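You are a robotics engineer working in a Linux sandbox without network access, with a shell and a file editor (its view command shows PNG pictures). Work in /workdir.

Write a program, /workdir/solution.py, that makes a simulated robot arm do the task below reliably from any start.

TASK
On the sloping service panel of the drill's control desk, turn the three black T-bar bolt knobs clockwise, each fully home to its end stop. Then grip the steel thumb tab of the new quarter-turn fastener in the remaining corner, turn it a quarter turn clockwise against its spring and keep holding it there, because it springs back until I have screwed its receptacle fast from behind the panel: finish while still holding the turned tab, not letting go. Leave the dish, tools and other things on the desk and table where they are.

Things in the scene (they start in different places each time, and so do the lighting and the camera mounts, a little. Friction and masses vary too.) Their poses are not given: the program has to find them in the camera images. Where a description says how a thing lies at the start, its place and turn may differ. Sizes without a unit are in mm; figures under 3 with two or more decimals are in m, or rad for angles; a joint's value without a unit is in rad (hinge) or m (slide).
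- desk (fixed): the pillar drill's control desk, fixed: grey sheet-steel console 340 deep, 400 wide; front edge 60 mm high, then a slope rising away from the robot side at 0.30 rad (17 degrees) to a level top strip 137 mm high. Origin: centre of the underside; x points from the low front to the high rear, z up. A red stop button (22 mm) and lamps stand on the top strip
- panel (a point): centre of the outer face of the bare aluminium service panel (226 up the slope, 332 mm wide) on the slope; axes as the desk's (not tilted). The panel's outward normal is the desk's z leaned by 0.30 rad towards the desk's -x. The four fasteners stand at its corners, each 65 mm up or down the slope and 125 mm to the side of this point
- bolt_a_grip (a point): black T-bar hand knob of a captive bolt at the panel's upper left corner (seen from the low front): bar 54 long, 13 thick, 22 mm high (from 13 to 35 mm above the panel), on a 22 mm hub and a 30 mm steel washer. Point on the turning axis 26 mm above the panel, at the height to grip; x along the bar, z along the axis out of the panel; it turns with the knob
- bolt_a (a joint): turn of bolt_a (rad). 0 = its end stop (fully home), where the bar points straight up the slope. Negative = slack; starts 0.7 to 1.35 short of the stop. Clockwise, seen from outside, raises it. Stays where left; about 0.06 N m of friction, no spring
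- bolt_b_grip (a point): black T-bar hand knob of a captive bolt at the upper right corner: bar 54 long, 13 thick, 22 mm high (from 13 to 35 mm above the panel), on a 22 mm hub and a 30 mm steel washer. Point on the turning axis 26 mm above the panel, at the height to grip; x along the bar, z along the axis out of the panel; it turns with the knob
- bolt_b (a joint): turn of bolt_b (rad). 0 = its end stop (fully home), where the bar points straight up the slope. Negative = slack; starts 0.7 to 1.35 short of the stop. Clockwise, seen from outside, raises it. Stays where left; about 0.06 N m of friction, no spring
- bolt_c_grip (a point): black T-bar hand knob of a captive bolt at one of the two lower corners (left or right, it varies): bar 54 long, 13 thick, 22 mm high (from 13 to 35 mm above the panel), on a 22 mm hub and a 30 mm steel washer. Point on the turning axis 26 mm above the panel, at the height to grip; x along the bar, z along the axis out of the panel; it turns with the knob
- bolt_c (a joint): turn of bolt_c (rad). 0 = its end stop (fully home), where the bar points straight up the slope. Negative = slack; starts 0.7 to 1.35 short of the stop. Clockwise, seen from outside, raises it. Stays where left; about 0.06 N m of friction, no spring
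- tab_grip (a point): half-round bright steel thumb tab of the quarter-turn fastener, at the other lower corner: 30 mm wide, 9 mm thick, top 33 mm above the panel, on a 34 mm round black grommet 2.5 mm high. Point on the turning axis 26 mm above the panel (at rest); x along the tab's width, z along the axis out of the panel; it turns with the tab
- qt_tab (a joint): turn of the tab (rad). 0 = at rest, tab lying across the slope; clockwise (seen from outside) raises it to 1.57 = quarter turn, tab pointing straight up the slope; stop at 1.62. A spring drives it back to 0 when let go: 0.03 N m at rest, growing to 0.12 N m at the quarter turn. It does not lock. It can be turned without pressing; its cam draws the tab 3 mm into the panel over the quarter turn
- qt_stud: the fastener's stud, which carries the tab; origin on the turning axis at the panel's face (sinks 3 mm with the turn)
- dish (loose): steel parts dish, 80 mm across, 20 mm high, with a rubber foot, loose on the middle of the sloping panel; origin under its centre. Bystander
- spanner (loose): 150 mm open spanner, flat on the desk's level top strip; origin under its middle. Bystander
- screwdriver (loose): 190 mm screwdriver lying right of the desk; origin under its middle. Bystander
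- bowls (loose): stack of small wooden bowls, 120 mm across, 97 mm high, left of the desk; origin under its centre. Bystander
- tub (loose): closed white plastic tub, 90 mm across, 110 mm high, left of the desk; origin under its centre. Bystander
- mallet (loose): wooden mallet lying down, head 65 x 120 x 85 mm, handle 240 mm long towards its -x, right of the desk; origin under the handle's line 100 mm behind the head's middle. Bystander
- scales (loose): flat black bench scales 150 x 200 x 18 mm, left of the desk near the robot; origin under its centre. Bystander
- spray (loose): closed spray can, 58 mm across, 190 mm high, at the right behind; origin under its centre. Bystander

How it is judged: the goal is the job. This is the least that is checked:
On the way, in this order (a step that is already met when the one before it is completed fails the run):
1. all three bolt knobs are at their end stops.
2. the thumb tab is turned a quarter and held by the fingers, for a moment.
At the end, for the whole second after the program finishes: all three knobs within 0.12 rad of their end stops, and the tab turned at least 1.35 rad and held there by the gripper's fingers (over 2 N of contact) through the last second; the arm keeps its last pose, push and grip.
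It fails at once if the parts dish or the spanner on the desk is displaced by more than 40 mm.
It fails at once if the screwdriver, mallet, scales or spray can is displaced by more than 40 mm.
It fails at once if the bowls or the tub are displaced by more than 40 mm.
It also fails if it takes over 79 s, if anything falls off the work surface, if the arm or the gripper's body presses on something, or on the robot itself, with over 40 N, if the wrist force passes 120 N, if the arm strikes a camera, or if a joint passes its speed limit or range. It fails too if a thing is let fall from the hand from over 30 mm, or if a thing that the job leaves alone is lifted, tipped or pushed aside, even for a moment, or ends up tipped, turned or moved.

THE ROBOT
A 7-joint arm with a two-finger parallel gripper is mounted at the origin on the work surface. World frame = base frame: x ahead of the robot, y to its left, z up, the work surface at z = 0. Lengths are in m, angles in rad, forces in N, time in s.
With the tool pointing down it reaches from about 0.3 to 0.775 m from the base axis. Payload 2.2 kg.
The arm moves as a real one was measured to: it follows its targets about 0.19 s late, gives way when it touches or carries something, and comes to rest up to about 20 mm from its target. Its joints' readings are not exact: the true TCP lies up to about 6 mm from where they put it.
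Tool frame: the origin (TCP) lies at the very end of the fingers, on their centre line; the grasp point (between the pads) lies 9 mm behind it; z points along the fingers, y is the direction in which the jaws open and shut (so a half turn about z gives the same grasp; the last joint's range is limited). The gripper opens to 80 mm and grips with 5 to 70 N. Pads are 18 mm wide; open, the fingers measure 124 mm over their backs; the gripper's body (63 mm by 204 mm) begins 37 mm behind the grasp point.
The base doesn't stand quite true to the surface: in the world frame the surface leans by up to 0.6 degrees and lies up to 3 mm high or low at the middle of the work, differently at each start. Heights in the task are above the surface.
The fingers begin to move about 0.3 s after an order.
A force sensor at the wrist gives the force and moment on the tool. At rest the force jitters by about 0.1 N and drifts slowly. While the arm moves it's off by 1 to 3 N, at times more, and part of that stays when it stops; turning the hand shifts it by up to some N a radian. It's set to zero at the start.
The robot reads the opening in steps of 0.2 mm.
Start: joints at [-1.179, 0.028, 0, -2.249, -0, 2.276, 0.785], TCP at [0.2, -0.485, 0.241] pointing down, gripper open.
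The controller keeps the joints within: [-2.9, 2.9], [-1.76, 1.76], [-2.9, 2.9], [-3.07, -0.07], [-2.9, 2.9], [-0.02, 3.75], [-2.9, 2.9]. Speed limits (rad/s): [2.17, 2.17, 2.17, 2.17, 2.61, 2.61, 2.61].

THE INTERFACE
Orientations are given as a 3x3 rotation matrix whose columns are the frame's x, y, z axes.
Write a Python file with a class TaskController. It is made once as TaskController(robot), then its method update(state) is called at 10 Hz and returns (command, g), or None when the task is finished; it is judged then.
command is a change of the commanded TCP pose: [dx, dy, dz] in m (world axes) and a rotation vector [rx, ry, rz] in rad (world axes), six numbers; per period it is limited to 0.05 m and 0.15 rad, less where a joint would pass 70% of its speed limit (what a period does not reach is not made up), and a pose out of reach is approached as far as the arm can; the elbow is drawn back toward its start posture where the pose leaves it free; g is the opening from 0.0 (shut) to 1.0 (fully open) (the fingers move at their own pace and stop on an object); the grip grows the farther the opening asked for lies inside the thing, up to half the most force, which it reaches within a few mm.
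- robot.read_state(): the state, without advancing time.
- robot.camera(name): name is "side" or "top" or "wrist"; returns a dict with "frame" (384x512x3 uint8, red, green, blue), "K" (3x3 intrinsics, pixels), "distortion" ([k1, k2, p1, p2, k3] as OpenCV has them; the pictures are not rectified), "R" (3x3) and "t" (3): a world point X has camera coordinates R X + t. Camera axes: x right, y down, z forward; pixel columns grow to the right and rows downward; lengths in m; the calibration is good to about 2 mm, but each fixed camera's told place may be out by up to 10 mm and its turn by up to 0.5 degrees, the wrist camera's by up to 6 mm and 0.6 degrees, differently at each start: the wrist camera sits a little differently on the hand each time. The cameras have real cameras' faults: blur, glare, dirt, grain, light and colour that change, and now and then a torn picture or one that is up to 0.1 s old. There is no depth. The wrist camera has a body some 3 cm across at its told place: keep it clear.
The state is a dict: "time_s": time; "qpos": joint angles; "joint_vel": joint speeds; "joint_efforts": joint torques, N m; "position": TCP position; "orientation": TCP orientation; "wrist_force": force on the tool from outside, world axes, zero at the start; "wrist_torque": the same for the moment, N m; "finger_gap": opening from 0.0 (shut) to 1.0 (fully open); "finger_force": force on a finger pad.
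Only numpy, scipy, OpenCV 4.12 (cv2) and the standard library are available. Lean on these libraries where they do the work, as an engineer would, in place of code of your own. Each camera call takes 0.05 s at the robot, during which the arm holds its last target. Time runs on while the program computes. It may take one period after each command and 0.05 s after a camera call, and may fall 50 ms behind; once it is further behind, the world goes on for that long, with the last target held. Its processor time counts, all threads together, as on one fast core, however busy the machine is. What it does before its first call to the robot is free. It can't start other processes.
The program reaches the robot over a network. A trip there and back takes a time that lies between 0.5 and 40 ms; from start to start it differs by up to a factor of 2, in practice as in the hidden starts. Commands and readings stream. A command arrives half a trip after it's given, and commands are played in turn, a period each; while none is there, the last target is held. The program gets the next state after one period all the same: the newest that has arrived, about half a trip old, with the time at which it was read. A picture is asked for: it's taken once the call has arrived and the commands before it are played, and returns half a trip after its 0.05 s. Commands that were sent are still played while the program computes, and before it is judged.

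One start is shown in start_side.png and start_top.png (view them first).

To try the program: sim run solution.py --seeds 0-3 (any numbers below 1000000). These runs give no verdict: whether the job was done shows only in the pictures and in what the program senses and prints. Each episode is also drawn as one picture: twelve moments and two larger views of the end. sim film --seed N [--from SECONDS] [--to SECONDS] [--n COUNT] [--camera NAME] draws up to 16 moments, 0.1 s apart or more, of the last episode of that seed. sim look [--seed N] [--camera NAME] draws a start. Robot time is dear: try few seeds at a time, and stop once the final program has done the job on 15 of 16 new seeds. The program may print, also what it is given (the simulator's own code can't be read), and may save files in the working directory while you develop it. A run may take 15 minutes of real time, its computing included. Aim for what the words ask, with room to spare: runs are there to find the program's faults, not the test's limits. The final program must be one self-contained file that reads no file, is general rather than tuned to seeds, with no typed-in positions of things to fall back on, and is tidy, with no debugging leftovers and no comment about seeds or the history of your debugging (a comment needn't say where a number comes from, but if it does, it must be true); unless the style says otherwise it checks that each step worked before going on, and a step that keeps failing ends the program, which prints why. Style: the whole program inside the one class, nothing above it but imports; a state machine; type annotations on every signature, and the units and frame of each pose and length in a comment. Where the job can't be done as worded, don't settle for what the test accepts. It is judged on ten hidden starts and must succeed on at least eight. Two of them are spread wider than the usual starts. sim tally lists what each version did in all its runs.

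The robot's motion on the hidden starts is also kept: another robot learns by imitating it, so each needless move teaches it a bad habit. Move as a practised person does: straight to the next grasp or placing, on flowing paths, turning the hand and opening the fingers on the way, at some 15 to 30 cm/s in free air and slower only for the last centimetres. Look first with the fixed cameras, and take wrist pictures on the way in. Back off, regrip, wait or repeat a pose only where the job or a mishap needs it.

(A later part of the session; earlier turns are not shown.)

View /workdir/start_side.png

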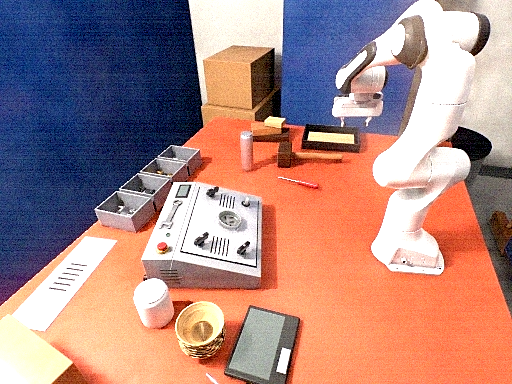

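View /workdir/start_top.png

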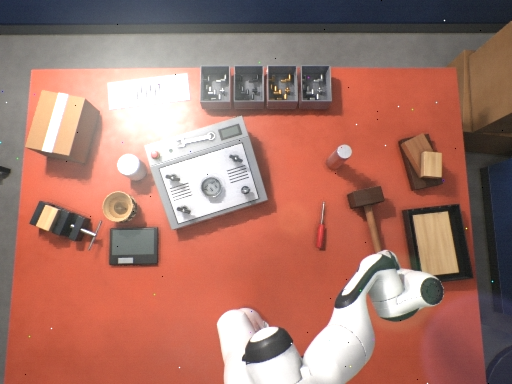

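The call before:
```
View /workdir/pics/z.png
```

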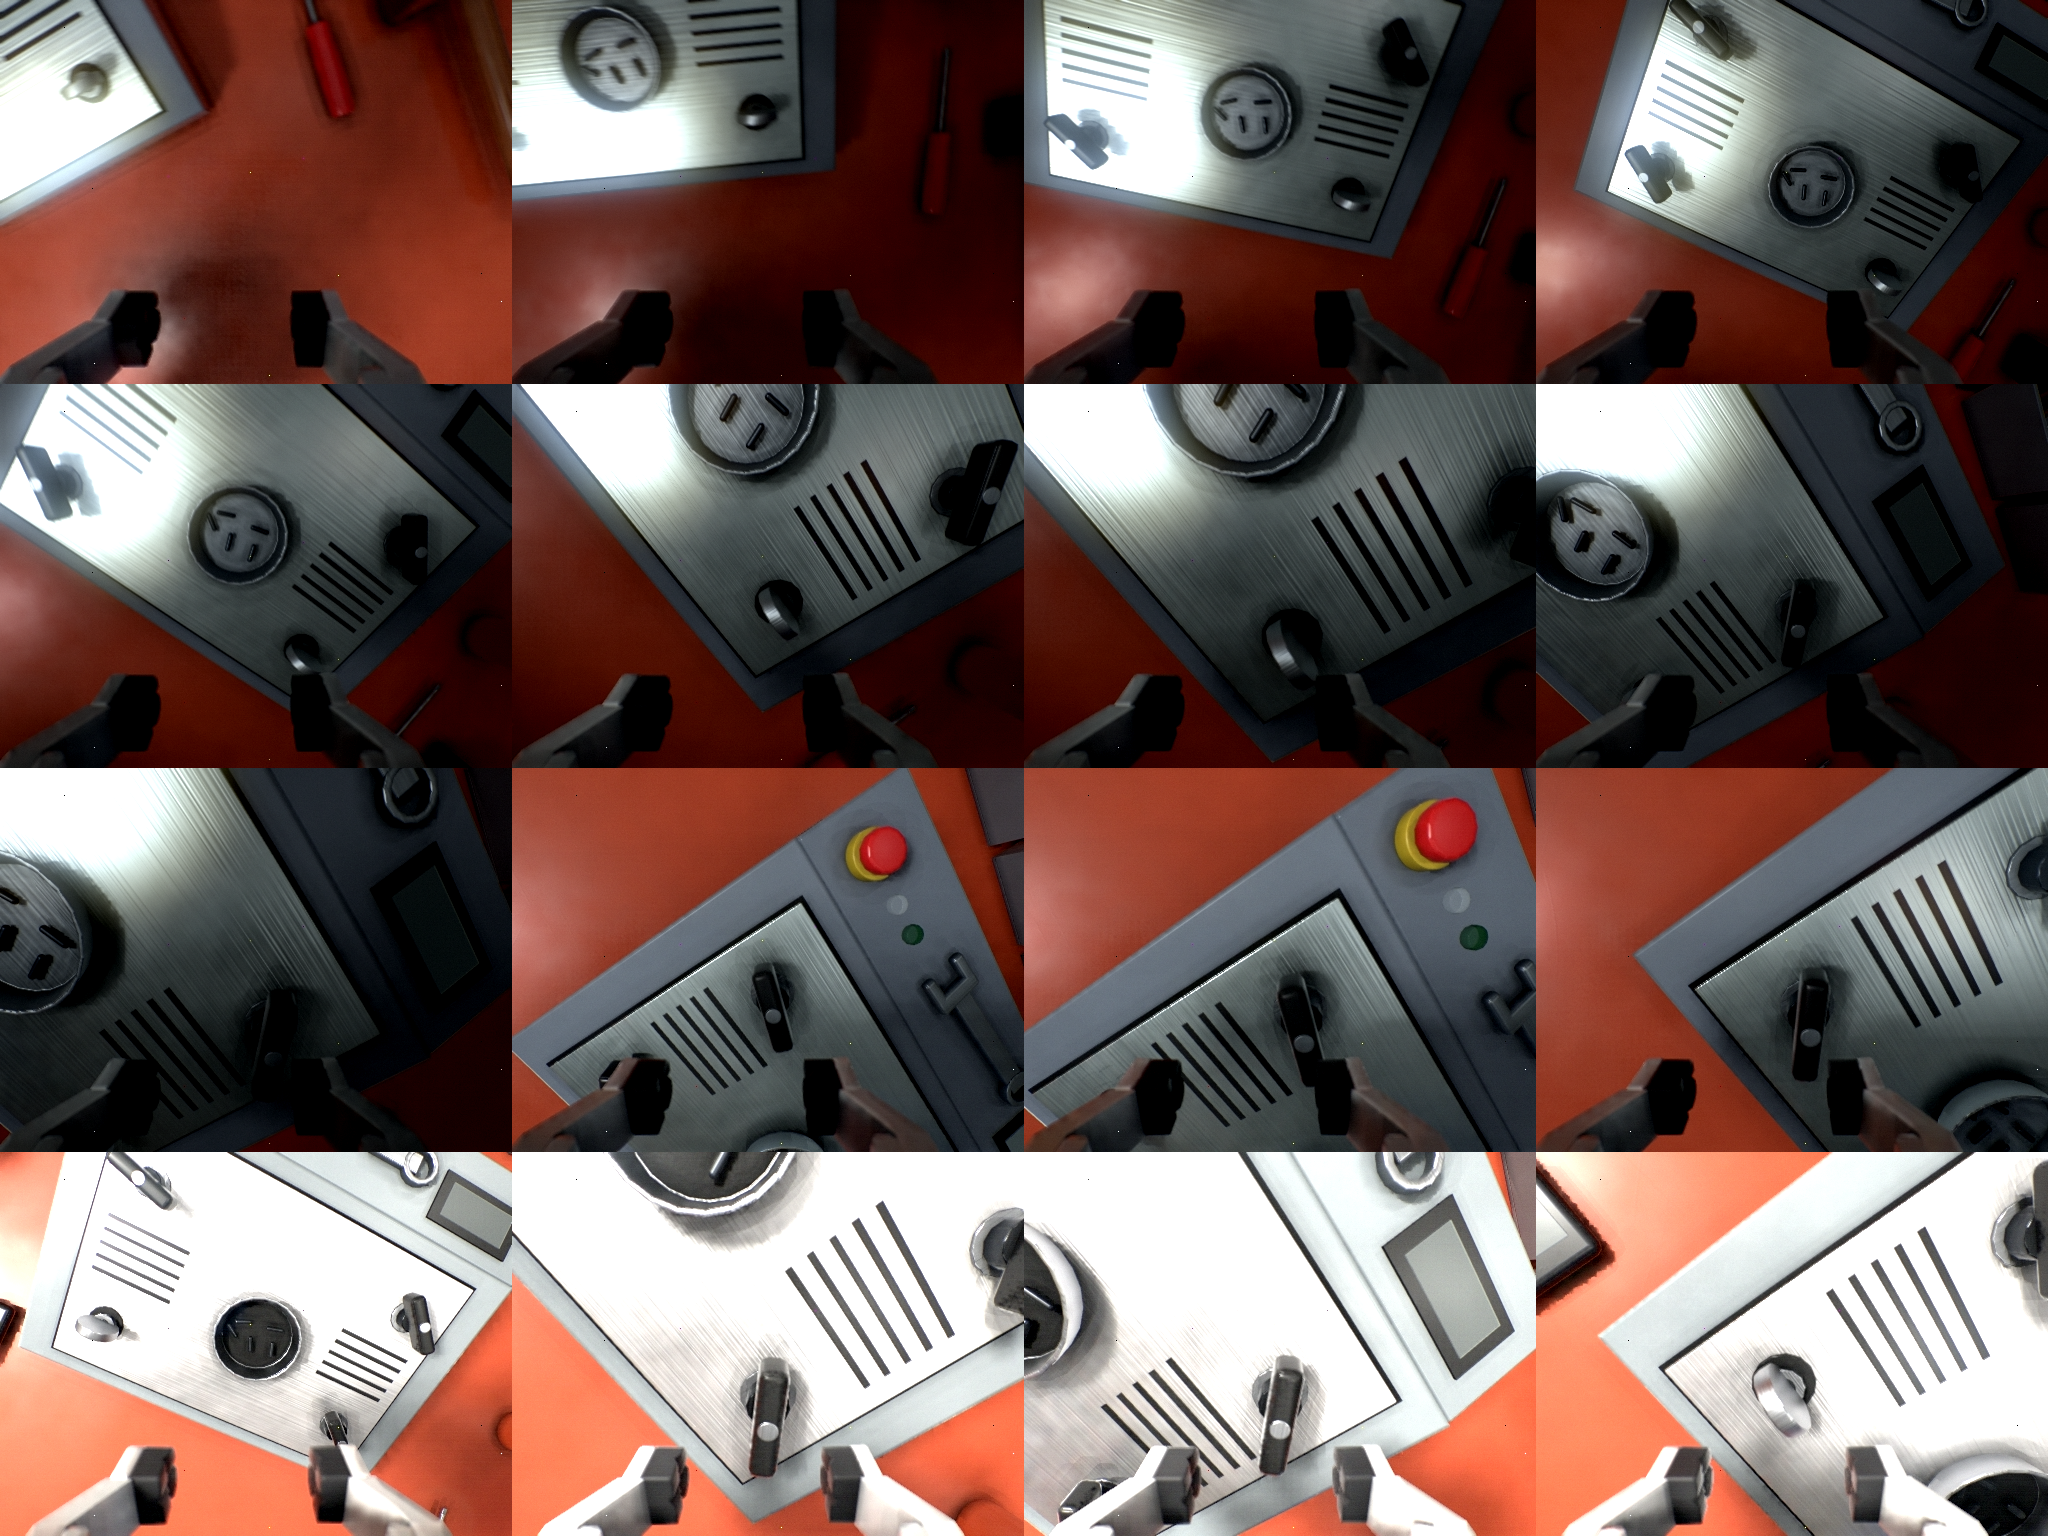

